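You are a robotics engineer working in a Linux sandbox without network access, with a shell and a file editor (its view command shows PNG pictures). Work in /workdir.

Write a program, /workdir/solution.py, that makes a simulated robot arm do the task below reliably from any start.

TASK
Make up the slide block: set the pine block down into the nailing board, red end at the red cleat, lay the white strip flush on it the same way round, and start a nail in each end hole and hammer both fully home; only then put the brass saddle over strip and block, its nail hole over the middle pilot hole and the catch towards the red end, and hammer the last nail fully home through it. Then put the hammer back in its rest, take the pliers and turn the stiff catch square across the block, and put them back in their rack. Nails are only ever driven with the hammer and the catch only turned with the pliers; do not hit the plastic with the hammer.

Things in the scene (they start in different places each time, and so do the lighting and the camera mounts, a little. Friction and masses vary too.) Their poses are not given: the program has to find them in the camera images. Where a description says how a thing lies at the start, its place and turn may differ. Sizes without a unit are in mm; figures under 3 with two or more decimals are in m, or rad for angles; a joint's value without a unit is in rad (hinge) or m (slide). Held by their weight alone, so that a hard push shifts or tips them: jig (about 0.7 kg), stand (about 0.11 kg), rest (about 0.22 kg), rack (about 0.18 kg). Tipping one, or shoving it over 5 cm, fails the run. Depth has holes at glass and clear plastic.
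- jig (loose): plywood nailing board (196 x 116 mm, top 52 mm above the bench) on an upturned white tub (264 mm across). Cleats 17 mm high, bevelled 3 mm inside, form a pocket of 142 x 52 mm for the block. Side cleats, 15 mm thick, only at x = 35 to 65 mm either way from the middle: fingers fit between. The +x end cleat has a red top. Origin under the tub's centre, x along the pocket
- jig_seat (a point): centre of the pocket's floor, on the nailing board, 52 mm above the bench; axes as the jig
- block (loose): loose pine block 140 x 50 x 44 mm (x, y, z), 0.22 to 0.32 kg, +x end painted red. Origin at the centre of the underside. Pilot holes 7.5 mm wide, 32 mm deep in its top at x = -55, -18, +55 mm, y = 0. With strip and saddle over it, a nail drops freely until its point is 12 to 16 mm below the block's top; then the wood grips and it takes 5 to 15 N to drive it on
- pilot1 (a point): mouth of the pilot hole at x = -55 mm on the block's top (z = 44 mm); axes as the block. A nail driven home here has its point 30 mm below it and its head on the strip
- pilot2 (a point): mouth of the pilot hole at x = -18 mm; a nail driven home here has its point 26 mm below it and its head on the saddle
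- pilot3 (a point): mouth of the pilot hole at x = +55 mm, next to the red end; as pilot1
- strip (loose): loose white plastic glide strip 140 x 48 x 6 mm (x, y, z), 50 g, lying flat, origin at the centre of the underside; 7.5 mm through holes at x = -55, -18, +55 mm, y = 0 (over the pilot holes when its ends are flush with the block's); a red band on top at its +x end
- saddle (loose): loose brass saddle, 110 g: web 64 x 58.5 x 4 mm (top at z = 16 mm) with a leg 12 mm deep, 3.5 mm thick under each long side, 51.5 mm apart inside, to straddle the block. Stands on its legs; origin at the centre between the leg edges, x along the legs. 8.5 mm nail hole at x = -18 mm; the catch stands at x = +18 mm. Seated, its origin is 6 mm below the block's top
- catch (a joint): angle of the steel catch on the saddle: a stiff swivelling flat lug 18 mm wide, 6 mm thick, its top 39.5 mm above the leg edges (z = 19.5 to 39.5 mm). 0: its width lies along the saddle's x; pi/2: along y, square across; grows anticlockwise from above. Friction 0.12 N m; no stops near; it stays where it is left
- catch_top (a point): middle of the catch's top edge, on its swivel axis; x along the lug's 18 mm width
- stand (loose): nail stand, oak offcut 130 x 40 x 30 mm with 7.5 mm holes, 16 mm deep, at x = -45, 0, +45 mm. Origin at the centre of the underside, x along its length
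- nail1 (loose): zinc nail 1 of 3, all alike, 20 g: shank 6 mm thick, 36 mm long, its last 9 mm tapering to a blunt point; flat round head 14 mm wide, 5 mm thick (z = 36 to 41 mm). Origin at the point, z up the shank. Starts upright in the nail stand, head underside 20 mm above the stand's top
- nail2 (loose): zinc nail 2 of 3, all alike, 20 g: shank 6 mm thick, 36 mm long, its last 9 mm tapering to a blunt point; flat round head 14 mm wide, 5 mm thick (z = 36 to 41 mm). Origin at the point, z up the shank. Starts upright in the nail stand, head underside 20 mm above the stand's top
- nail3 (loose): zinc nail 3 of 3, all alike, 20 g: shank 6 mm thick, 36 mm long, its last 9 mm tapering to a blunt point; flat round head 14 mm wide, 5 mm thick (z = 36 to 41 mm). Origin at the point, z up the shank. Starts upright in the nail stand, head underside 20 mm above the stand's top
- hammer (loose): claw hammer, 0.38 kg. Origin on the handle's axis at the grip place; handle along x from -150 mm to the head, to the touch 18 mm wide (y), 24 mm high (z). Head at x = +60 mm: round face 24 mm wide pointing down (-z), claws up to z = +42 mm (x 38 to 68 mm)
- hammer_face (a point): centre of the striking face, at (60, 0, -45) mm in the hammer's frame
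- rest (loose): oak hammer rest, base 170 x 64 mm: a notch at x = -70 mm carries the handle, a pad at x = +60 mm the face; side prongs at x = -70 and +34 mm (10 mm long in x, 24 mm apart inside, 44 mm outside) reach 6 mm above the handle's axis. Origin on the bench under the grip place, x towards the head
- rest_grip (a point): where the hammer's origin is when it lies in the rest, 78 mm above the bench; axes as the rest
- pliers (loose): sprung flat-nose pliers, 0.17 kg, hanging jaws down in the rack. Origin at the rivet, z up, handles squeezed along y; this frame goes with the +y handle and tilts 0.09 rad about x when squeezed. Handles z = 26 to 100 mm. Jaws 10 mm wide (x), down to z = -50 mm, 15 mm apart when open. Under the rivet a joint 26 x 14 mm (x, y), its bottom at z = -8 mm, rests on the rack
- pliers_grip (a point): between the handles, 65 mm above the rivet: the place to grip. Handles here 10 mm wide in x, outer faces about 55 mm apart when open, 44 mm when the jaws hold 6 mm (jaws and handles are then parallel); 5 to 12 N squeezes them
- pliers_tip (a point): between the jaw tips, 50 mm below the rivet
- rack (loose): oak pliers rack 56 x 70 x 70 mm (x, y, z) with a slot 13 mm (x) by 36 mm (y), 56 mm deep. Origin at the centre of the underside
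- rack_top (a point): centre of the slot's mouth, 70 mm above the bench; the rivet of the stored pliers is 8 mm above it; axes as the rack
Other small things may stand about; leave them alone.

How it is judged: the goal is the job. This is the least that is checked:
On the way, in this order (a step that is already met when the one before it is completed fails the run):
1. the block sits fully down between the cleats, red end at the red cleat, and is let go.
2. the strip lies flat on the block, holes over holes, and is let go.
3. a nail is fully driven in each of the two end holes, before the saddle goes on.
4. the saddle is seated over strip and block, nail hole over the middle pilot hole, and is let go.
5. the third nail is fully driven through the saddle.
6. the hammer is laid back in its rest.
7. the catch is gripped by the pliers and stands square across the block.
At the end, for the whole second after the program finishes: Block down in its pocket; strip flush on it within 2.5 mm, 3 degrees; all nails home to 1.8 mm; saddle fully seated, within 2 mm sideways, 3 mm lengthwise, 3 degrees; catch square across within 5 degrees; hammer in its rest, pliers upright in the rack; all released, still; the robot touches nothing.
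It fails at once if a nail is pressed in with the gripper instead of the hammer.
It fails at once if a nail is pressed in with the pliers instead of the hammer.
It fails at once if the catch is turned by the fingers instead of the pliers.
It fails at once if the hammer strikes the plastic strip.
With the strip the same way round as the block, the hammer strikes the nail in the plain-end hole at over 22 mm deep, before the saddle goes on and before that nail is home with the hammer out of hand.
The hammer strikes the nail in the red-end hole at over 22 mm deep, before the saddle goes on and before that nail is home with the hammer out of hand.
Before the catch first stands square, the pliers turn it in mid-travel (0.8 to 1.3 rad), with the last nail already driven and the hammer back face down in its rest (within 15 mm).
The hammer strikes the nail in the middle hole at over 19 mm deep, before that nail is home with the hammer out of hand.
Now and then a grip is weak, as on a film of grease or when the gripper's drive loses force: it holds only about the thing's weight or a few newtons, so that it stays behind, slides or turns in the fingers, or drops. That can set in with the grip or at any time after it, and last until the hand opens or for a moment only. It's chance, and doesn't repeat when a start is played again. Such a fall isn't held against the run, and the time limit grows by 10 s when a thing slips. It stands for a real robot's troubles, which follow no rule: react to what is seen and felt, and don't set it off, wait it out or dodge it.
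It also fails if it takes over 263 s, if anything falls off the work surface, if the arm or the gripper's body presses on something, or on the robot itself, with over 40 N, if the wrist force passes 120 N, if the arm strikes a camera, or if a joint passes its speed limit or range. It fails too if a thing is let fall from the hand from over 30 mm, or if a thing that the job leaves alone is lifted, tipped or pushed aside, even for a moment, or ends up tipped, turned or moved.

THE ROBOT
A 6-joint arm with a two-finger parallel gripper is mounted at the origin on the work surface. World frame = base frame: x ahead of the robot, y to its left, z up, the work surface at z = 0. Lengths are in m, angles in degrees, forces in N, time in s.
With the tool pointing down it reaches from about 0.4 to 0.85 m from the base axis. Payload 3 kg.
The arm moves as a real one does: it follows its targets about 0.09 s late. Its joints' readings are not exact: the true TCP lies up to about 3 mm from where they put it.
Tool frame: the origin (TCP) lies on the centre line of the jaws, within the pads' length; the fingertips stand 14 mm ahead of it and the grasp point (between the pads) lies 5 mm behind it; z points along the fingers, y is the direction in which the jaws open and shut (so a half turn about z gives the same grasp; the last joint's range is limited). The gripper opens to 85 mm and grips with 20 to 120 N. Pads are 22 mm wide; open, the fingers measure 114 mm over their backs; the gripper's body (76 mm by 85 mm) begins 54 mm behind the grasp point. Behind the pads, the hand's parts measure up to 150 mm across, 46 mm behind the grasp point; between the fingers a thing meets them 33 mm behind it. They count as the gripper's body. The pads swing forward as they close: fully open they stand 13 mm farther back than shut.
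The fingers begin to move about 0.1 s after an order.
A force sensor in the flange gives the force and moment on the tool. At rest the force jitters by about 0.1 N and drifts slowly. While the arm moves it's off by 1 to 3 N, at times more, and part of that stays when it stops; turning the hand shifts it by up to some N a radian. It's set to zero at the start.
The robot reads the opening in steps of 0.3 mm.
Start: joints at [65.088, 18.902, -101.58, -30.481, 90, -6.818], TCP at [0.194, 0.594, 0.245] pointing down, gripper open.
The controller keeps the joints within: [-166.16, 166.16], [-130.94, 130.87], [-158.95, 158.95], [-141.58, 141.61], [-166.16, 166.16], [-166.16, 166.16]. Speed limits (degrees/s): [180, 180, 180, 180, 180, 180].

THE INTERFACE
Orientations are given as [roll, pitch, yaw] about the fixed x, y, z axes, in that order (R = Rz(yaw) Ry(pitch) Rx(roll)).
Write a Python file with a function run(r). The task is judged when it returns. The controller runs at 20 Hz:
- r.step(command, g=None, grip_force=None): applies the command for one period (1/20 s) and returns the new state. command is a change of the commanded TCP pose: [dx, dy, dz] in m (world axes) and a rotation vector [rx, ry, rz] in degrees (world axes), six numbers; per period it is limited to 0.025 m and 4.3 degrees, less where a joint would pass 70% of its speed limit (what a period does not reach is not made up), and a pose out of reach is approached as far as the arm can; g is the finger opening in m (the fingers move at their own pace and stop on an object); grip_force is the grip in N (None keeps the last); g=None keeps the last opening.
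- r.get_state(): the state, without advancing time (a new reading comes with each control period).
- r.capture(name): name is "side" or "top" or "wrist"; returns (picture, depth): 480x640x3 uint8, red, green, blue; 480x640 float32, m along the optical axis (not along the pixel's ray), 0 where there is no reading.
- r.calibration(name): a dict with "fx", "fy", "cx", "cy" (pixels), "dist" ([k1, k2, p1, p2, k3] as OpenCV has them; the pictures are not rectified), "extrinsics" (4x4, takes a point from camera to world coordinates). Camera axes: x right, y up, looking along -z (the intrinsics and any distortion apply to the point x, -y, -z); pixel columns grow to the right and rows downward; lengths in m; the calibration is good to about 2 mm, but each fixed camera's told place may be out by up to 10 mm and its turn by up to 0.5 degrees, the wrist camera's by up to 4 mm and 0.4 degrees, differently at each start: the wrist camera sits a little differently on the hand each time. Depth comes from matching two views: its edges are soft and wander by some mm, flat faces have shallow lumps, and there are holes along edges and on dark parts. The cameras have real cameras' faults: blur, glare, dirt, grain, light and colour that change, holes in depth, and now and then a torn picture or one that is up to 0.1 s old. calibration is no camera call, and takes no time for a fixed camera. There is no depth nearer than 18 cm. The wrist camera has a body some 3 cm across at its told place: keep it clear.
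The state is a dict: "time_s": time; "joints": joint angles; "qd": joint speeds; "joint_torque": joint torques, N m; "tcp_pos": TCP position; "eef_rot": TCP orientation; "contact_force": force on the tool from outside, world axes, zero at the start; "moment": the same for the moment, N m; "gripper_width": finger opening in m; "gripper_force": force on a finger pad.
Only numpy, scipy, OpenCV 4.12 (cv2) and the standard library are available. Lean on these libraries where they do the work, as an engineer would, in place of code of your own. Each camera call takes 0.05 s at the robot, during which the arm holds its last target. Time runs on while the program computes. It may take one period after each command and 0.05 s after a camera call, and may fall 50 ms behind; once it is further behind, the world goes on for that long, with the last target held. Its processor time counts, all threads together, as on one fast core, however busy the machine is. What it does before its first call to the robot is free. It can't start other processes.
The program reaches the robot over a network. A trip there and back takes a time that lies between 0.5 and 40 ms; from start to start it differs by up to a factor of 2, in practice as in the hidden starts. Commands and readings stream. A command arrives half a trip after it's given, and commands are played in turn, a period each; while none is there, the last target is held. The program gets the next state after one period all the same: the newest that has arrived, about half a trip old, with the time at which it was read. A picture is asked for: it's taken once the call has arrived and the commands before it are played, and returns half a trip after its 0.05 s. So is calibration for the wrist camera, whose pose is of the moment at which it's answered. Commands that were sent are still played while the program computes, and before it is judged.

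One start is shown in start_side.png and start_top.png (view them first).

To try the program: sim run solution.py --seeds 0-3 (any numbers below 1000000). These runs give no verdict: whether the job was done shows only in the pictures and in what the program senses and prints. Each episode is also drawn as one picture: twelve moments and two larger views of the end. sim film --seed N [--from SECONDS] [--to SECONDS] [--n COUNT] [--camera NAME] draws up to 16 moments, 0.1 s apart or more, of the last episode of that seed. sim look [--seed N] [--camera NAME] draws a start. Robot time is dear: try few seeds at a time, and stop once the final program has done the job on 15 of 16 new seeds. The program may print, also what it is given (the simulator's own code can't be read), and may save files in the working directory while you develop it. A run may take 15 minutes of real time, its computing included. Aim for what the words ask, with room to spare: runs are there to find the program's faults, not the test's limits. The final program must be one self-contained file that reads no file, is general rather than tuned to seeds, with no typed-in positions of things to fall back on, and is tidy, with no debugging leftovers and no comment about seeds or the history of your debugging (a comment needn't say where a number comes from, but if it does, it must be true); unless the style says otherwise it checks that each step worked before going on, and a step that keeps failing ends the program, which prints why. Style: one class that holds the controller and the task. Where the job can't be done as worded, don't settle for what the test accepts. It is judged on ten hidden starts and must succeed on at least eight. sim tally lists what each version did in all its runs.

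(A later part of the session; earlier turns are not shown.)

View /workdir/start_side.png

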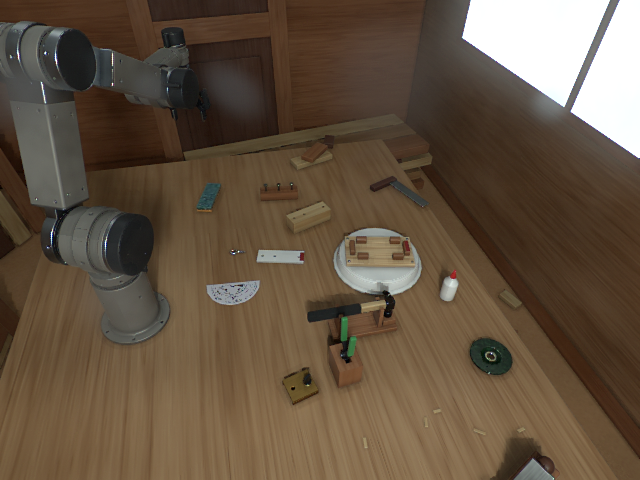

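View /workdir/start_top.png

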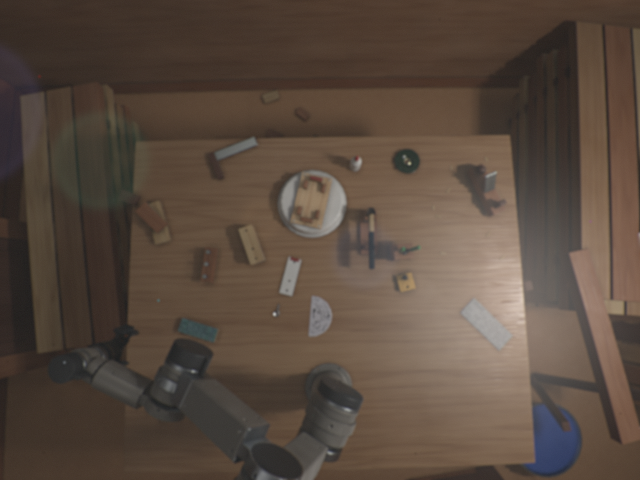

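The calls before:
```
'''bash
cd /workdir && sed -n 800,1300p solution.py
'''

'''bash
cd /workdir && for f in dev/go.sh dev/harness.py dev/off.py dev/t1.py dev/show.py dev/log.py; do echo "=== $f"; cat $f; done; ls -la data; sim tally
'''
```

```text
        held = self.held
        if held.name == 'pliers':
            self.check_pliers(self.look())
        elif held.usual:
            check = (self.check_hammer if held.name == 'hammer' else
                     self.check_nail if held.name in NAILS else self.check_part)
            check(self.look())

    def check_part(self, view):
        held, thing = self.held, THINGS[self.held.name]
        edges = np.vstack([thing.edges, thing.holes])
        x, y, _ = apply(held.pose, edges[:, :3]).T
        edges = edges[(x > 14) | ((x > -35) & (abs(y) < thing.width / 2 - 7))]
        if held.picture is None:
            held.picture = view
            pose, share = self.fit_edges(view, view.hand @ held.pose, edges, (3, 2, 1.5), True)
            if share > 0.5:
                held.pose = inv(view.hand) @ pose
            return
        _, in_place = self.fit_edges(view, view.hand @ held.pose, edges, (1.5,), True, ())
        pose, share = self.fit_edges(view, view.hand @ held.pose, edges, (5, 4, 3, 2, 1.5), True, (0, 2, 4))
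        if share > max(0.55, in_place + 0.2):
            self.say(f'the {held.name} has moved in the fingers')
            held.pose = inv(view.hand) @ pose
        held.slipped = max(share, in_place) < 0.5 or share > in_place + 0.2

    def check_nail(self, view):
        """Tells from where its point shows against the background how far a nail has slid down."""
        slides = np.arange(-5, 16, 0.5)
        line = apply(view.hand @ self.held.pose, grid((0,), (0,), -slides) + (1, 0, 0))
        depth = self.sample(view, view.depth, line)
        covered = depth < apply(inv(view.camera), line)[:, 2] + 6
        slide = slides[0] + 0.5 * covered.sum()
        self.say(f'  nail slide {slide}')
        if 3 < slide < slides[-1]:
            self.say(f'the {self.held.name} has slid down in the fingers')
            self.held.pose = self.held.pose @ frame(z=-slide)

    def check_hammer(self, view):
        """Compares the claws, dark against the handle, with the picture taken when it was grasped."""
        held, grey = self.held, np.sqrt(view.colour.mean(2) + 5)
        corners = self.pixels(view, apply(view.hand @ held.pose, grid((33, 50), (-9, 9), (40,))))
        (left, top), (right, bottom) = corners.min(0).astype(int), corners.max(0).astype(int)
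        if held.picture is None:
            held.picture = grey[top:bottom, left:right]
            return
        match = cv2.matchTemplate(grey[top - 50:bottom + 50, left - 3:right + 3], held.picture,
                                  cv2.TM_CCOEFF_NORMED).max(1)
        self.say(f'  hammer match {match.max():.2f} at {match.argmax() - 50}, in place {match[44:57].max():.2f}')
        if match[44:57].max() < max(0.45, match.max() - 0.05):
            held.slipped = True
            raise Mishap('the hammer has turned in the fingers')

    def check_pliers(self, view):
        """Fits the squeezed pliers to what stands out from the scene under the fingers."""
        held, shape = self.held, THINGS['pliers'].shut
        points = apply(inv(view.hand), view.points[view.height > self.widened(self.skyline(), 6)[self.cells(view.points)] + 3])
        points = points[(abs(points[:, 1]) < 22) & (norm(points, axis=1) < 170)]
        if len(points) < 150:
            return
        fits = [self.fit_solid(thinned(points, 500), shape, held.pose, (0, 2, 4))]
        if fits[0][1] < 0.75:
            fits += [self.fit_solid(thinned(points, 300), shape, frame(z=-drop, pitch=pitch) @ held.pose, (0, 2, 4), 1.3)
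                     for drop in (0, 12, 24) for pitch in (-25, -10, 0, 10, 25)]
        pose, share = max(fits, key=lambda fit: fit[1])
        self.say(f'  pliers {share:.2f} {len(points)} {offset(held.pose, pose).round(1)}')
        if share > 0.6 and norm(apply(pose, (0, 0, -50)) - apply(held.pose, (0, 0, -50))) > 0.8:
            held.pose = pose

    def insert(self, pose, hover, tight, shifts=((0, 0),), force=4.0, slack=2.0):
        """Lowers the held thing from `hover` above a pose, slowly for the first `tight` mm.  If it is
        stopped short, tries the other shifts; at worst it ends resting on whatever is in the way."""
        self.swing_over(raised(self.holding(pose), hover))
        self.check_grip()
        if self.held.slipped:
            hover, tight = hover + 10, tight + 10
        for x, y in (*shifts, (0, 0)) if len(shifts) > 1 else shifts:
            goal = self.holding(displaced(pose, np.r_[levelled(pose)[:3, :2] @ (x, y), 0, 0, 0]))
            self.lift(max(goal[2, 3] + hover - self.target[2, 3], 0))
            self.move(raised(goal, hover), speed=250)
            self.settle(0.4)
            short = self.feel([(raised(goal, max(hover - tight, 0.4)), 12), (raised(goal, 0.4), 25)], force)
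            self.say(f'  insert {self.held.name} {x, y} short {short} error {difference(goal, self.hand).round(2)}')
            if short is None or short < slack:
                return True
            hover, tight = min(hover, short + 3), min(tight, 8)
        return False

    def set_down(self, pose):
        """Lowers the held thing to a pose, or until it rests on something, and lets it go."""
        self.travel(raised(self.holding(pose), 12))
        self.feel([(raised(self.holding(pose), -2), 12)])
        self.astray.add(self.held.name)
        self.release()

    # -------------------------------------------------------------------- picking up after a fall

    def grasps(self, name, pose, skyline, wide):
        """Grasps (hand pose, width) that can be made on a thing at this pose."""
        thing, found = THINGS[name], []
        for (axis, width, places), side in product(thing.holds, (1, -1)):
            jaws = side * pose[:3, :3] @ axis
            if abs(jaws[2]) > 0.8:
                continue
            upright, opening = np.eye(4), self.clear_opening(name, width)
            across = np.cross(jaws, Z_AXIS) / norm(jaws[:2])
            upright[:3, :3] = np.c_[across, jaws, np.cross(across, jaws)]
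            for place, pitch in product(apply(pose, places), (0, -15, 15, -30, 30, -45, 45, -55, 55)):
                hand = frame(*place) @ upright @ frame(pitch=pitch) @ frame(z=fingertip(width) - 13)
                tips = apply(hand, finger_points(opening, width))
                hand = raised(hand, max(0.9 - np.min(tips[:, 2] - skyline[self.cells(tips)]), 0))
                x, y, z = apply(inv(hand), place)
                inside = apply(inv(hand) @ pose, thing.shape.skin[:600])
                fouls = ((inside[:, 2] > 33) & (abs(inside[:, 0]) < 24)) | ((inside[:, 2] > 52) & (abs(inside[:, 0]) < 100))
                if (tilt_of(hand) < 60 and abs(x) < 8 and abs(y) < 2 and z > 2.5 - fingertip(width)
                        and not fouls.any() and self.room(hand, opening, width, skyline, wide)[1] > 2):
                    found.append((hand, width, tilt_of(hand) + norm(place - apply(pose, places[0])) / 2))
        return found

    def plan_transfer(self, name, pose, goals):
        """The easiest (hand pose, width, goal) that takes a thing to one of the (goal, cost) pairs."""
        skyline = self.skyline(name)
        wide, options = self.widened(skyline, 9), []
        for hand, width, cost in self.grasps(name, pose, skyline, wide):
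            for goal, goal_cost in goals:
                placed = goal @ inv(pose) @ hand
                if tilt_of(placed) < 72:
                    turn = abs(direction(placed[:, 0]) - direction(hand[:, 0]))
                    options.append((cost + goal_cost + tilt_of(placed) + min(turn, 360 - turn) / 10,
                                    hand, width, goal, placed))
        for _, hand, width, goal, placed in sorted(options, key=lambda option: option[0])[:400]:
            tips, body = self.room(placed, self.clear_opening(name, width), width, skyline, wide)
            if tips > 0 and body > 4 and all(self.solve(raised(end, 110)) is not None for end in (hand, placed)):
                return hand, width, goal
        return None

    def bench_places(self, name, rests, turns=range(0, 360, 30)):
        """Free (pose, cost) pairs for a thing, where the parts lay at the start."""
        shape, wide, places = THINGS[name].shape, self.widened(self.skyline(name), 12), []
        for home, (pitch, roll), turn in product(self.homes.values(), rests, turns):
            pose = frame(yaw=direction(home[:, 3]) + turn, pitch=pitch, roll=roll)
            skin = apply(pose, shape.skin[:400])
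            pose[:3, 3] = np.r_[home[:2, 3] - apply(pose, shape.centre)[:2], -skin[:, 2].min()]
            if wide[self.cells(skin + pose[:3, 3])].max() < 3:
                places.append((pose, norm(home[:2, 3] - self.poses[name][:2, 3]) / 20))
        return places

    def salvage(self, name, goals):
        """Picks up a thing however it lies, so that it can go to one of the goals; returns that goal.
        If no one grasp serves, it first lays the thing down in a handier way."""
        for _ in range(3):
            plan = self.plan_transfer(name, self.poses[name], goals)
            if plan:
                self.grasp(name, *plan[:2])
                self.lift(15, speed=60)
                return plan[2]
            stops = self.bench_places(name, THINGS[name].rests)
            for _ in range(12):
                plan = self.plan_transfer(name, self.poses[name], stops)
                if not plan or self.plan_transfer(name, plan[2], goals):
                    break
                stops = [stop for stop in stops if norm(difference(stop[0], plan[2])[3:]) > 20]
            if not plan:
                break
            self.grasp(name, *plan[:2])
            self.lift(15, speed=60)
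            self.set_down(plan[2])
            self.search(name)
        raise Mishap(f'cannot get a hold on the {name} as it lies')

    def put_aside(self):
        """Empties the hand after a mishap."""
        name = self.held.name
        if name == 'hammer':
            self.return_hammer()
        elif name == 'pliers':
            self.return_pliers()
        else:
            self.lift(20, speed=80)
            places = self.bench_places(name, [(0, 0)], (0, -45, 45, 90, -90, 180))
            places = [pose for pose, _ in places if self.solve(self.holding(pose)) is not None]
            self.set_down(places[0] if places else self.hand @ self.held.pose)

    # --------------------------------------------------------------------------------- the job

    def survey(self):
        scores, views = dict.fromkeys(('jig', 'block', 'strip', 'stand', 'saddle', 'hammer', 'rack'), 0.0), []
        for radius, bearing in SURVEY:
            if len(views) >= 3 and min(scores.values()) > 0:
                break
            self.move(frame(yaw=bearing) @ frame(radius, 0, 390))
            self.settle(2.0)
            views.append(self.look())
            for name in (name for name in scores if scores[name] < 0.8):
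                score, pose = self.detect_hammer(views[-1]) if name == 'hammer' else self.detect(views[-1], name)
                if score > scores[name]:
                    scores[name], self.poses[name] = score, pose
        if min(scores.values()) == 0:
            raise Mishap('cannot find the ' + ', '.join(name for name in scores if not scores[name]))
        for name in ('stand', 'rack'):
            self.poses[name] = outwards(self.poses[name])
        self.poses['rest'] = at_height(self.poses['hammer'], 0)
        self.poses['pliers'] = raised(self.poses['rack'], 78)
        for name, (hole, _, _) in NAILS.items():
            self.poses[name] = self.poses['stand'] @ frame(hole, 0, 14)
        self.homes = {name: self.poses[name] for name in ('block', 'strip', 'saddle')}
        self.hammer_at_start = self.poses['hammer']
        self.chart(views)

    def calibrate(self):
        """Finds how the camera really sits on the hand, from three views of the strip, and how far
        below it the fingertips are, by feeling for the bench on either side of the strip."""
        strip, shots = outwards(self.poses['strip']), []
        for stance in (frame(-20, 0, 140, -45) @ frame(-20, 60), frame(-20, 0, 140, 45) @ frame(-20, -60),
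                       frame(-35, 0, 100)):
            stance = strip @ stance
            self.travel(at_height(stance, max(stance[2, 3], self.safe_height(stance, stance))))
            view = self.look()
            pose, share = self.measure(view, 'strip', self.poses['strip'])
            if share < 0.4:
                raise Mishap('cannot see the strip well enough to calibrate the camera')
            slope = np.linalg.lstsq(np.c_[view.bench[:, :2], np.ones(len(view.bench))], view.bench[:, 2])[0]
            corners = apply(pose, grid((-50, 50), (-50, 50), (6,)))
            corners[:, 2] += (corners[:, :2] - pose[:2, 3]) @ slope[:2]
            shots.append((view.hand, apply(inv(view.camera), corners)))

        def scatter(change):
            seen = np.array([apply(hand @ displaced(self.mount, change), corners) for hand, corners in shots])
            seen[..., 2] -= seen[..., 2].mean(1, keepdims=True)
            return np.r_[(seen - seen.mean(0)).ravel(), change * (0.01, 0.01, 1, 0.1, 0.1, 0.1)]

        fit = least_squares(scatter, np.zeros(6))
        self.say(f'  mount {fit.x.round(2)} {abs(fit.fun[:-6]).max():.2f}')
        if abs(fit.fun[:-6]).max() > 0.6:
            raise Mishap('the views of the strip do not agree')
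        self.mount = displaced(self.mount, fit.x)
        self.poses['strip'], _ = self.measure(self.look(), 'strip', pose)
        self.opening = 62.0
        touching = at_height(outwards(self.poses['strip']), fingertip(self.opening))
        self.travel(raised(touching, 7))
        short = self.feel([(raised(touching, -8), 7)])
        if short is None:
            raise Mishap('cannot feel the bench')
        self.say(f'  bench {short - 8:.2f}')
        self.mount = raised(self.mount, short - 8)
        self.shift_heights(8 - short)

    def review(self):
        """Measures the jig afresh; what has been built on it moves with it."""
        view = self.look_at(self.poses['jig'], 165)
        jig, share = self.measure(view, 'jig', self.poses['jig'], (10, 5, 3))
        if share < 0.45:
            share, jig = self.detect(view, 'jig')
            if jig is None:
                raise Mishap('cannot make out the jig')
        moved = jig @ inv(self.poses['jig'])
        if len(self.assembled) == 1 or abs(offset(self.poses['jig'], jig)).max() > 0.5:
            for name in self.assembled:
                self.poses[name] = moved @ self.poses[name]
        return view

    def pick(self, name):
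        """Picks up the block, the strip or the saddle, standing it up again first if it has fallen."""
        thing, had_fallen = THINGS[name], name in self.astray
        for _ in range(4):
            if name in self.astray:
                self.search(name)
                if tilt_of(self.poses[name]) < 3:
                    self.poses[name] = levelled(self.poses[name])
            pose, skyline = self.poses[name], self.skyline(name)
            tips, body = self.room(pose @ thing.grip, thing.width + 13, thing.width, skyline, self.widened(skyline, 6))
            self.say(f'  room {name} {tips:.1f} {body:.1f}')
            if tilt_of(pose) > 3 or body < -3 or (name in self.astray and tips < -0.5):
                self.set_down(self.salvage(name, self.bench_places(name, [(0, 0)], range(-90, 91, 30))))
                continue
            if had_fallen:
                self.review()
            view = self.look_at(pose, thing.top + 85, 35 if name != 'saddle' else 45)
            pose, share = self.measure(view, name, pose)
            if share > 0.55 and self.lies_flat(view, name, pose):
                self.poses[name] = pose
                self.grasp(name, pose @ thing.grip, thing.width)
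                return self.check_grip()
            self.astray.add(name)
        raise Mishap(f'cannot stand the {name} up')

    def inspect(self, name, seat, tolerance):
        """Checks that a part just let go lies flat, with its ends within the tolerance of its seat."""
        thing = THINGS[name]
        view = self.look_at(seat, thing.top + 85, 35 if name != 'saddle' else 45)
        if name == 'block':
            self.poses['jig'], _ = self.measure(view, 'jig', self.poses['jig'])
            seat = raised(self.poses['jig'], POCKET_FLOOR)
        pose, share = self.measure(view, name, seat)
        ends = grid((-0.4 * thing.size[0], 0.4 * thing.size[0]), (0,), (0,))
        miss = norm(apply(pose, ends) - apply(seat, ends), axis=1).max()
        self.say(f'  {name} placed {offset(seat, pose).round(2)} share {share:.2f} flat {self.lies_flat(view, name, pose)} marks {self.marks(view, name, pose):.2f}')
        if share < 0.55 or miss > tolerance or not self.lies_flat(view, name, pose) or self.marks(view, name, pose) < 0:
            self.astray.add(name)
            raise Mishap(f'the {name} does not sit right')
        self.poses[name] = pose
        self.assembled.add(name)

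    def place_block(self):
        if 'block' not in self.astray:
            self.chart([self.review()])
        self.pick('block')
        seat = raised(self.poses['jig'], POCKET_FLOOR)
        self.insert(seat, 19, 7, ((0, 0), (-1.3, 0), (1.3, 0), (0, -1.3), (0, 1.3)))
        self.release()
        self.inspect('block', seat, 2.5)

    def place_strip(self):
        self.pick('strip')
        seat = raised(self.poses['block'], BLOCK_TOP)
        self.insert(seat, 3, 3)
        self.release()
        self.inspect('strip', seat, 1.1)

    def place_saddle(self):
        view, block = self.review(), self.poses['block']
        outline, share = self.fit_edges(view, block, rectangle(140, 50, BLOCK_TOP + 2), (5, 3))
        self.say(f'  block outline {offset(block, outline).round(2)} {share:.2f}')
        if share > 0.6:
            # The strip hides the block's edge and adds to the outline, so both estimates count.
            self.poses['block'] = displaced(block, difference(block, outline) / 2)
        self.pick('saddle')
        seat = raised(self.poses['block'], BLOCK_TOP - 6)
        self.insert(seat, 14, 10, ((0, 0), (0, 0.7), (0, -0.7), (0, 1.4), (0, -1.4), (0, 2.1), (0, -2.1)))
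        self.release()
        self.inspect('saddle', seat, 1.7)

    def pilot(self, name):
        """The mouth of a nail's pilot hole."""
        return self.poses['block'] @ frame(NAILS[name][1], 0, BLOCK_TOP)

    def nail_proud(self, view, name):
        """How far a nail in its pilot hole still has to go, or None if it is not there."""
        pilot, cover = self.pilot(name), NAILS[name][2]
        head = self.find_head(view, pilot, cover + 3, cover + 30)
        if head is None or norm(head[:2]) > 6.5:
            return None
        around = np.array([self.spot(view, view.height, pilot, x, y, cover) for x in (-6, 0, 6) for y in (-17, 17)])
        around = around[abs(around - pilot[2, 3] - cover) < 2] - pilot[2, 3]
        proud = head[2] - HEAD - (np.median(around) if len(around) else cover)
        self.poses[name] = pilot @ frame(*head[:2], cover + proud + HEAD - NAIL_LENGTH)
        self.say(f'  {name} head {head.round(1)} proud {proud:.2f}')
        return proud

    def nail_stands(self, name):
        proud = self.nail_proud(self.look_at(self.pilot(name), 100, 55), name)
        if proud is not None:
            self.astray.discard(name)
            self.assembled.add(name)
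        return proud is not None

    def pick_nail(self, name):
        """Takes a nail from the stand; returns False if it is not there."""
        view = self.look_at(self.poses['stand'], 125)
        stand, share = self.measure(view, 'stand', self.poses['stand'], (10, 5, 3))
        if share < 0.5:
            return False
        self.poses['stand'] = stand
        hole = stand @ frame(NAILS[name][0], 0, 14)
        head = self.find_head(view, hole, 34, 46)
        if head is None:
            return False
        # The pads straighten a nail that leans sideways, but not one that leans along the stand.
        lean = np.degrees(np.arctan2(head[0], 34)) if abs(head[0]) > 1.5 else 0
        self.poses[name] = hole @ frame(head[0], 0, NAIL_LENGTH, pitch=lean) @ frame(z=-NAIL_LENGTH)
        self.grasp(name, hole @ frame(head[0]) @ NAIL.grip, NAIL.width)
        self.lift(20, speed=80)
        return True

    def start_nail(self, name):
        """Stands a nail in its hole, no deeper than it drops by itself."""
        near = norm(self.poses[name][:2, 3] - self.pilot(name)[:2, 3]) < 60
        if name in self.astray and near and self.nail_stands(name):
            return
        goal = self.pilot(name) @ frame(z=-13.5)
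        by_stand = norm(self.poses[name][:2, 3] - self.poses['stand'][:2, 3]) < 120
        if not (by_stand and self.pick_nail(name)):
            self.search(name)
            goal = self.salvage(name, [(goal @ frame(yaw=turn), 0) for turn in range(0, 360, 30)])
        shifts = ((0, 0), (-2.5, 0), (2.5, 0), (0, -2.2), (0, 2.2), (-5, 0), (5, 0), (-7.5, 0), (7.5, 0))
        if not self.insert(goal, NAILS[name][2] + 16, NAILS[name][2] + 9, shifts, 2.5, 5):
            raise Mishap(f'the {name} does not find its hole')
        self.release(12)
        if not self.nail_stands(name):
            self.astray.add(name)
            raise Mishap(f'the {name} does not stand in its hole')

    def hammer_rests(self):
        """Measures the rest, and the hammer if it is there; returns whether it lies in it properly."""
        view = self.look_at(self.poses['rest'] @ frame(-10), 200, 25)
        shape, seat = THINGS['hammer'].shape, raised(self.poses['rest'], 78)
        hammer, share = self.track(view.points[view.height > 85.5], shape, seat, (0, 1, 5))
        others = view.points[abs(view.height - 45) < 41]
        others = others[distance(shape, apply(inv(hammer), others)) > 2.5]
        rest, rest_share = self.track(others, THINGS['rest'].shape, self.poses['rest'], (0, 1, 5))
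        if rest_share < 0.6:
            raise Mishap('cannot make out the hammer rest')
        self.poses['rest'] = rest
        x, y, _, _, _, turn = offset(rest, hammer)
        claws = self.find_claws(view, hammer)
        self.say(f'  hammer {share:.2f} rest {rest_share:.2f} {x:.1f} {y:.1f} {turn:.1f} claws {claws}')
        if share < 0.75 or abs(x) > 12 or abs(y) > 4 or abs(turn) > 4 or not claws:
            self.astray.add('hammer')
            return False
        self.poses['hammer'] = hammer
        self.astray.discard('hammer')
        return True

    def find_claws(self, view, hammer):
        """Whether the claws stand straight up and the handle lies at its height."""
        claws = apply(inv(hammer), view.points[view.height > 108])
        claws = claws[norm(claws[:, :2] - (48, 0), axis=1) < 35]
        handle = [self.spot(view, view.height, hammer, x, 0, 12) for x in (-60, -30, 0, 25)]
        return len(claws) > 30 and abs(claws[:, 1].mean()) < 5 and abs(np.median(handle) - 89.5) < 2.5

    def rest_hammer(self):
        """Makes sure that the hammer lies in its rest, fetching it from wherever it has fallen."""
        fetched = False
        for _ in range(4):
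            if self.hammer_rests():
                return fetched
            self.search('hammer')
            seat, fetched = raised(self.poses['rest'], 78), True
            goal = self.salvage('hammer', [(seat @ frame(roll=roll), 3 * abs(roll))
                                           for roll in (0, -20, 20, -28, 28, -36, 36)])
            self.insert(goal, 26, 26)
            self.release()
        raise Mishap('the hammer does not lie in its rest')

    def take_hammer(self):
        if self.rest_hammer():
            self.review()
            self.hammer_rests()
        self.grasp('hammer', self.poses['hammer'] @ THINGS['hammer'].grip, 18)
        self.check_grip()
        self.lift(12, speed=60)
        self.wait(0.15)
        self.check_grip()

    def drive(self, name):
        """Hammers a nail home, a few mm a blow, and looks at it from beside the hammer."""
        pilot, cover = self.pilot(name), NAILS[name][2]
        for harder in (0, 0.8, 1.6):
            x, y, z = offset(pilot, self.poses[name])[:3]
            proud = z + NAIL_LENGTH - HEAD - cover
            home = self.holding(pilot @ frame(x / 2 + 1, y / 2, cover + HEAD) @ inv(FACE))
            self.swing_over(raised(home, proud + 17))
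            for gap in (*np.arange(proud - 4, 0, -4), -1.5 - harder, -2 - harder):
                self.move(raised(home, max(gap, -2) + 21), acceleration=3000)
                self.wait(0.1)
                self.check_grip()
                self.move(raised(home, gap), acceleration=5000)
                self.wait(0.15)
            self.lift(22, acceleration=3000)
            self.travel(home @ frame(0, 45, 45), 2.0)
            proud = self.nail_proud(self.look(), name)
            if proud is None:
                raise Mishap(f'cannot see the {name} in its hole')
            if proud < 0.7:
                return self.driven.add(name)
        raise Mishap(f'the {name} does not go home')

    def hammer_nails(self, *names):
        if not self.driven.issuperset(names):
            self.take_hammer()
            for name in names:
                if name not in self.driven:
                    self.drive(name)
            self.return_hammer()
        self.rest_hammer()

    def hammer_from_side(self):
        """How the hammer hangs in the fingers, by the side camera.  That camera's error of place is
        taken from where it saw the hammer at the start."""
        lens, shape = self.camera_model('side'), THINGS['hammer'].shape

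        def cloud(depth):
            points = cv2.transform(lens.rays * cv2.medianBlur(depth, 3)[..., None] * 1000, lens.pose[:3])[depth > 0]
            return points[norm(points - self.poses['rest'][:3, 3], axis=1) < 400]

        first, start = cloud(self.side_depth), self.hammer_at_start
        first[:, 2] -= (bench := np.median(first[abs(first[:, 2]) < 20, 2]))
        seen, _ = self.track(first[first[:, 2] > 65], shape, start, (0, 1, 2), 25, 2.5)
        points = cloud(self.robot.capture('side')[1]) + start[:3, 3] - seen[:3, 3] - bench * Z_AXIS
        points = apply(inv(self.hand), points[points[:, 2] > self.widened(self.skyline(), 15)[self.cells(points)] + 8])
        x, y, z = points.T
        points = points[(abs(y) < 22) & (abs(x) < 190) & (z < 160) & ((abs(x) > 24) | (z < -20))
                        & ((z < 45) | (x < -55))]
        if len(points) < 40:
            return self.held.pose
        fits = [self.fit_solid(thinned(points, 300), shape, frame(z=-3, pitch=pitch) @ self.held.pose, (0, 2, 4), 2.5)
                for pitch in (-25, -10, 0, 12, 25, 40)]
        pose, share = max(fits, key=lambda fit: fit[1])
        self.say(f'  side {share:.2f} {len(points)} {offset(self.held.pose, pose).round(1)}')
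        return pose
```

```text
=== dev/go.sh
#!/bin/bash
# usage: go.sh seeds [extra hook file]
cd /workdir; cat solution.py dev/harness.py $2 > dev/rec.py
sim run dev/rec.py --seeds $1 > /tmp/out.txt 2>&1; cat /tmp/out.txt >> data/all.txt
awk '/^seed [0-9]+:/{s=$2; sub(":","",s)} /DIR data/{print s, $2}' /tmp/out.txt | while read s d; do ln -sfn $(basename $d) data/s$s; done
cat /tmp/out.txt
=== dev/harness.py

# ---------------- development recorder (not part of the solution)
import os as _os, time as _time, pickle as _pickle, sys as _sys, traceback as _tb
_plain_run = run
class _Rec:
    def __init__(s, r):
        s.r = r; s.dir = f'data/run_{int(_time.time())%1000000}_{_os.getpid()}'; _os.makedirs(s.dir); s.n = 0; s.log = []; s.last = None; s.m = None; s.cal = {}
    def _tag(s):
        f = _sys._getframe(2); o = []
        while f:
            if f.f_code.co_name not in ('run', 'tick', 'wait', '<lambda>', '<listcomp>') and 'self' in f.f_locals and isinstance(f.f_locals['self'], SlideBlockMaker): o.append(f.f_code.co_name)
            f = f.f_back
        return '/'.join(o[::-1])
    def get_state(s): s.last = s.r.get_state(); return s.last
    def calibration(s, n): s.cal[n] = s.r.calibration(n); return s.cal[n]
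    def step(s, c, g=None, f=None):
        s.last = s.r.step(c, g, f); s.log.append((s._tag(), s.m.target.copy(), s.m.rise, g, f, s.last)); return s.last
    def capture(s, n):
        im, d = s.r.capture(n); m = s.m
        if m is None: s.first = d; return im, d
        _pickle.dump(dict(name=n, im=im, d=(d * 20000).clip(0, 65535).astype(np.uint16), state=s.last, tag=s._tag(), mount=m.mount.copy(), rise=m.rise, cal=s.cal,
                          poses={k: v.copy() for k, v in m.poses.items()}, astray=set(m.astray), ground=m.ground.astype(np.float16), first=s.first if n == 'side' else None, start=getattr(m, 'hammer_at_start', None), held=None if m.held is None else {k: (v if k != 'picture' or isinstance(v, np.ndarray) or v is None else True) for k, v in vars(m.held).items()}), open(f'{s.dir}/{s.n:03d}.pkl', 'wb'))
        s.n += 1; return im, d
def run(r):
    np.set_printoptions(suppress=True, linewidth=200)
    rec = _Rec(r); print('DIR', rec.dir)
    m = SlideBlockMaker(rec); rec.m = m
    if '_hook' in globals(): _hook(m, rec)
    try: m.run()
    except Exception: _tb.print_exc(file=_sys.stdout)
    finally: _pickle.dump(rec.log, open(f'{rec.dir}/log.pkl', 'wb'))
=== dev/off.py
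import sys,importlib;sys.path.insert(0,'dev');sys.path.insert(0,'.')
from show import *
import solution as S
from solution import *
np.set_printoptions(precision=2,suppress=True,linewidth=200)
class Fake:
    def __init__(s,shot): s.s=shot
    def get_state(s): return s.s['state']
    def calibration(s,n): return s.s['cal'][n]
    def capture(s,n): return s.s['im'],s.s['d']
_m={}
def at(run,i):
    s=load(run,i)
    if run not in _m: _m[run]=SlideBlockMaker(Fake(s))
    m=_m[run];m.robot.s=s;m.mount=s['mount'];m.rise=s['rise'];m.read(s['state']);m.poses=dict(s['poses']);m.ground=s.get('ground',m.ground).astype(np.float32);m.astray=s.get('astray',set());m.held=None if s['held'] is None else Record(**s['held'])
    return m,m.look()
def ortho(m,v,pose,z,box=(-80,80,-35,35),sc=8):
    x,y=np.meshgrid(np.arange(box[0],box[1],1/sc),np.arange(box[3],box[2],-1/sc))
    im=m.sample(v,v.colour,apply(pose,np.dstack([x,y,x*0+z])));return np.ascontiguousarray(np.clip(im,0,255).astype(np.uint8)[...,::-1])
def draw(im,E,box=(-80,80,-35,35),sc=8):
    for p in E: cv2.circle(im,(int(round((p[0]-box[0])*sc)),int(round((box[3]-p[1])*sc))),1,(0,255,0),-1)
    return im
=== dev/t1.py
import sys,time;t0=time.time();sys.path.insert(0,'dev')
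from off import *
print('import',time.time()-t0)
for run in ('s1','s2','s3','s4','s5'):
    for i in range(4):
        m,v=at(run,i)
        if not load(run,i)['tag'].startswith('survey'):continue
        t0=time.time();o=[]
        for n in ('jig','block','strip','stand','saddle','rack','hammer'):
            sc,p=m.detect_hammer(v) if n=='hammer' else m.detect(v,n)
            if p is not None:o.append(f'{n} {sc:.2f} {p[:2,3].round(0)} {direction(p[:,0]):.0f}')
        print(run,i,'%.2f'%(time.time()-t0),*o,sep=' | ')
for run,ids in (('s1',(25,32,42,47)),('s2',(25,32,42,47)),('s4',(25,32,42))):
    for i in ids:
        m,v=at(run,i);m.poses.setdefault('rest',at_height(m.poses['hammer'],0));m.look_at=lambda *a:v;t0=time.time();m.hammer_rests();print(run,i,m.poses['rest'][:2,3],'%.2f'%(time.time()-t0))
for run in ('s1','s2'):
    for i in (49,57):
        m,v=at(run,i);m.look_at=lambda *a:v;m.pliers_stand()
    for i in (48,58):
        m,v=at(run,i);m.look_at=lambda *a:v;m.catch_angle()
    for i in (51,55,56):
        m,v=at(run,i);m.poses.pop('hammer');t0=time.time();m.check_pliers(v);print(time.time()-t0)
for run in ('s1','s2','s4'):
    for i in (19,23,40):
        m,v=at(run,i);m.held.pose=load(run,i-1)['held']['pose'];m.check_nail(v)
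    for ids in ((26,27,28,29,30,31),(43,44,45,46)):
        pic=None
        for i in ids:
            if run=='s4' and i>42:continue
            m,v=at(run,i);m.held.picture=pic
            try:m.check_hammer(v)
            except Mishap as e:print(e)
            pic=m.held.picture
    for i in (10,14,35):
        m,v=at(run,i);m.held.picture=None;p0=m.held.pose;m.check_part(v);h=m.held;m,v=at(run,i+1);m.held=h;p1=h.pose;t0=time.time();m.check_part(v);print(run,h.name,offset(p0,p1),h.slipped,'%.3f'%(time.time()-t0))
=== dev/show.py
import pickle,sys,glob,cv2,numpy as np
def load(run,i):
    s=pickle.load(open(f'data/{run}/{int(i):03d}.pkl','rb'));s['d']=s['d'].astype(np.float32)/20000;return s
if __name__=='__main__':
    run=sys.argv[1]
    if len(sys.argv)==2:
        for i in range(len(glob.glob(f'data/{run}/[0-9]*.pkl'))):
            s=load(run,i);print(i,round(s['state']['time_s'],1),s['tag'],s['held'] and s['held']['name'])
    else:
        ims=[]
        for a in sys.argv[2:]:
            s=load(run,a.rstrip('dz'));im=s['im'][...,::-1].copy()
            if 'd' in a:
                d=s['d'];im=cv2.applyColorMap(np.clip((d-.17)/(np.percentile(d[d>0],98)-.16 if (d>0).any() else 1)*255,0,255).astype(np.uint8),cv2.COLORMAP_TURBO);im[d==0]=0
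            if 'z' in a: im=cv2.resize(im[150:390,170:490],(640,480),interpolation=cv2.INTER_CUBIC)
            cv2.putText(im,f"{a} {s['state']['time_s']:.1f}s",(5,20),0,.7,(0,255,0),2);ims.append(im)
        c=3 if len(ims)>4 else 2
        while len(ims)%c: ims.append(ims[0]*0)
        cv2.imwrite('/tmp/a.png',np.vstack([np.hstack(ims[i:i+c]) for i in range(0,len(ims),c)]))
=== dev/log.py
import pickle,sys,numpy as np
np.set_printoptions(precision=2,suppress=True,linewidth=220,floatmode='fixed')
L=pickle.load(open(f'data/{sys.argv[1]}/log.pkl','rb'));a,b=map(float,sys.argv[2:4]);k=int(sys.argv[4]) if len(sys.argv)>4 else 1
for tag,T,rise,g,f,s in [l for l in L if a<=l[5]['time_s']<=b][::k]:
    p=s['tcp_pos']*1000+[0,0,rise]
    print(f"{s['time_s']:.2f}",tag[-26:].ljust(26),'z%.1f'%T[2,3],p,'e',p-T[:3,3],'F',s['contact_force'],s['moment'],'g%.0f w%.1f f%.1f'%(g*1000,s['gripper_width']*1000,s['gripper_force']))
total 84672
drwxr-xr-x 7 agent agent     4096 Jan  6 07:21 .
drwxr-xr-x 5 agent agent     4096 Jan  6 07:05 ..
-rw-r--r-- 1 agent agent    20697 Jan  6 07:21 all.txt
-rw-r--r-- 1 agent agent 19482747 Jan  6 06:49 probe1_18192788.pkl
-rw-r--r-- 1 agent agent 66690284 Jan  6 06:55 probe2s.pkl
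-rw-r--r-- 1 agent agent   471218 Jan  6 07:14 probe3.pkl
drwxr-xr-x 2 agent agent     4096 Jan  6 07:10 run_219149_5360
drwxr-xr-x 2 agent agent     4096 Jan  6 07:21 run_219813_10627
drwxr-xr-x 2 agent agent     4096 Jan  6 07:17 run_219813_10632
drwxr-xr-x 2 agent agent     4096 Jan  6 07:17 run_219814_10628
drwxr-xr-x 2 agent agent     4096 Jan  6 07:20 run_219814_10630
lrwxrwxrwx 1 agent agent       15 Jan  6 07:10 s1 -> run_219149_5360
lrwxrwxrwx 1 agent agent       16 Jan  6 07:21 s2 -> run_219813_10627
lrwxrwxrwx 1 agent agent       16 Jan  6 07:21 s3 -> run_219814_10628
lrwxrwxrwx 1 agent agent       16 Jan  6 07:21 s4 -> run_219814_10630
lrwxrwxrwx 1 agent agent       16 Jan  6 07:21 s5 -> run_219813_10632
version 1, dev/probe1.py: 1 runs, on seeds 1; peak wrist force 2 N, highest fall 0 mm, largest shift of a thing to be left alone 0 mm
version 2, dev/probe2.py: 1 runs, on seeds 1; peak wrist force 44 N, highest fall 0 mm, largest shift of a thing to be left alone 0 mm
version 3, dev/rec.py: 1 runs, on seeds 1; peak wrist force 34 N, highest fall 4 mm, largest shift of a thing to be left alone 0 mm
version 4, dev/probe3.py: 1 runs, on seeds 7; peak wrist force 3 N, highest fall 0 mm, largest shift of a thing to be left alone 0 mm
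version 5, dev/rec.py: 4 runs, on seeds 2-5; peak wrist force 131 N, highest fall 3 mm, largest shift of a thing to be left alone 0 mm
The program as it stands hasn't run.
```

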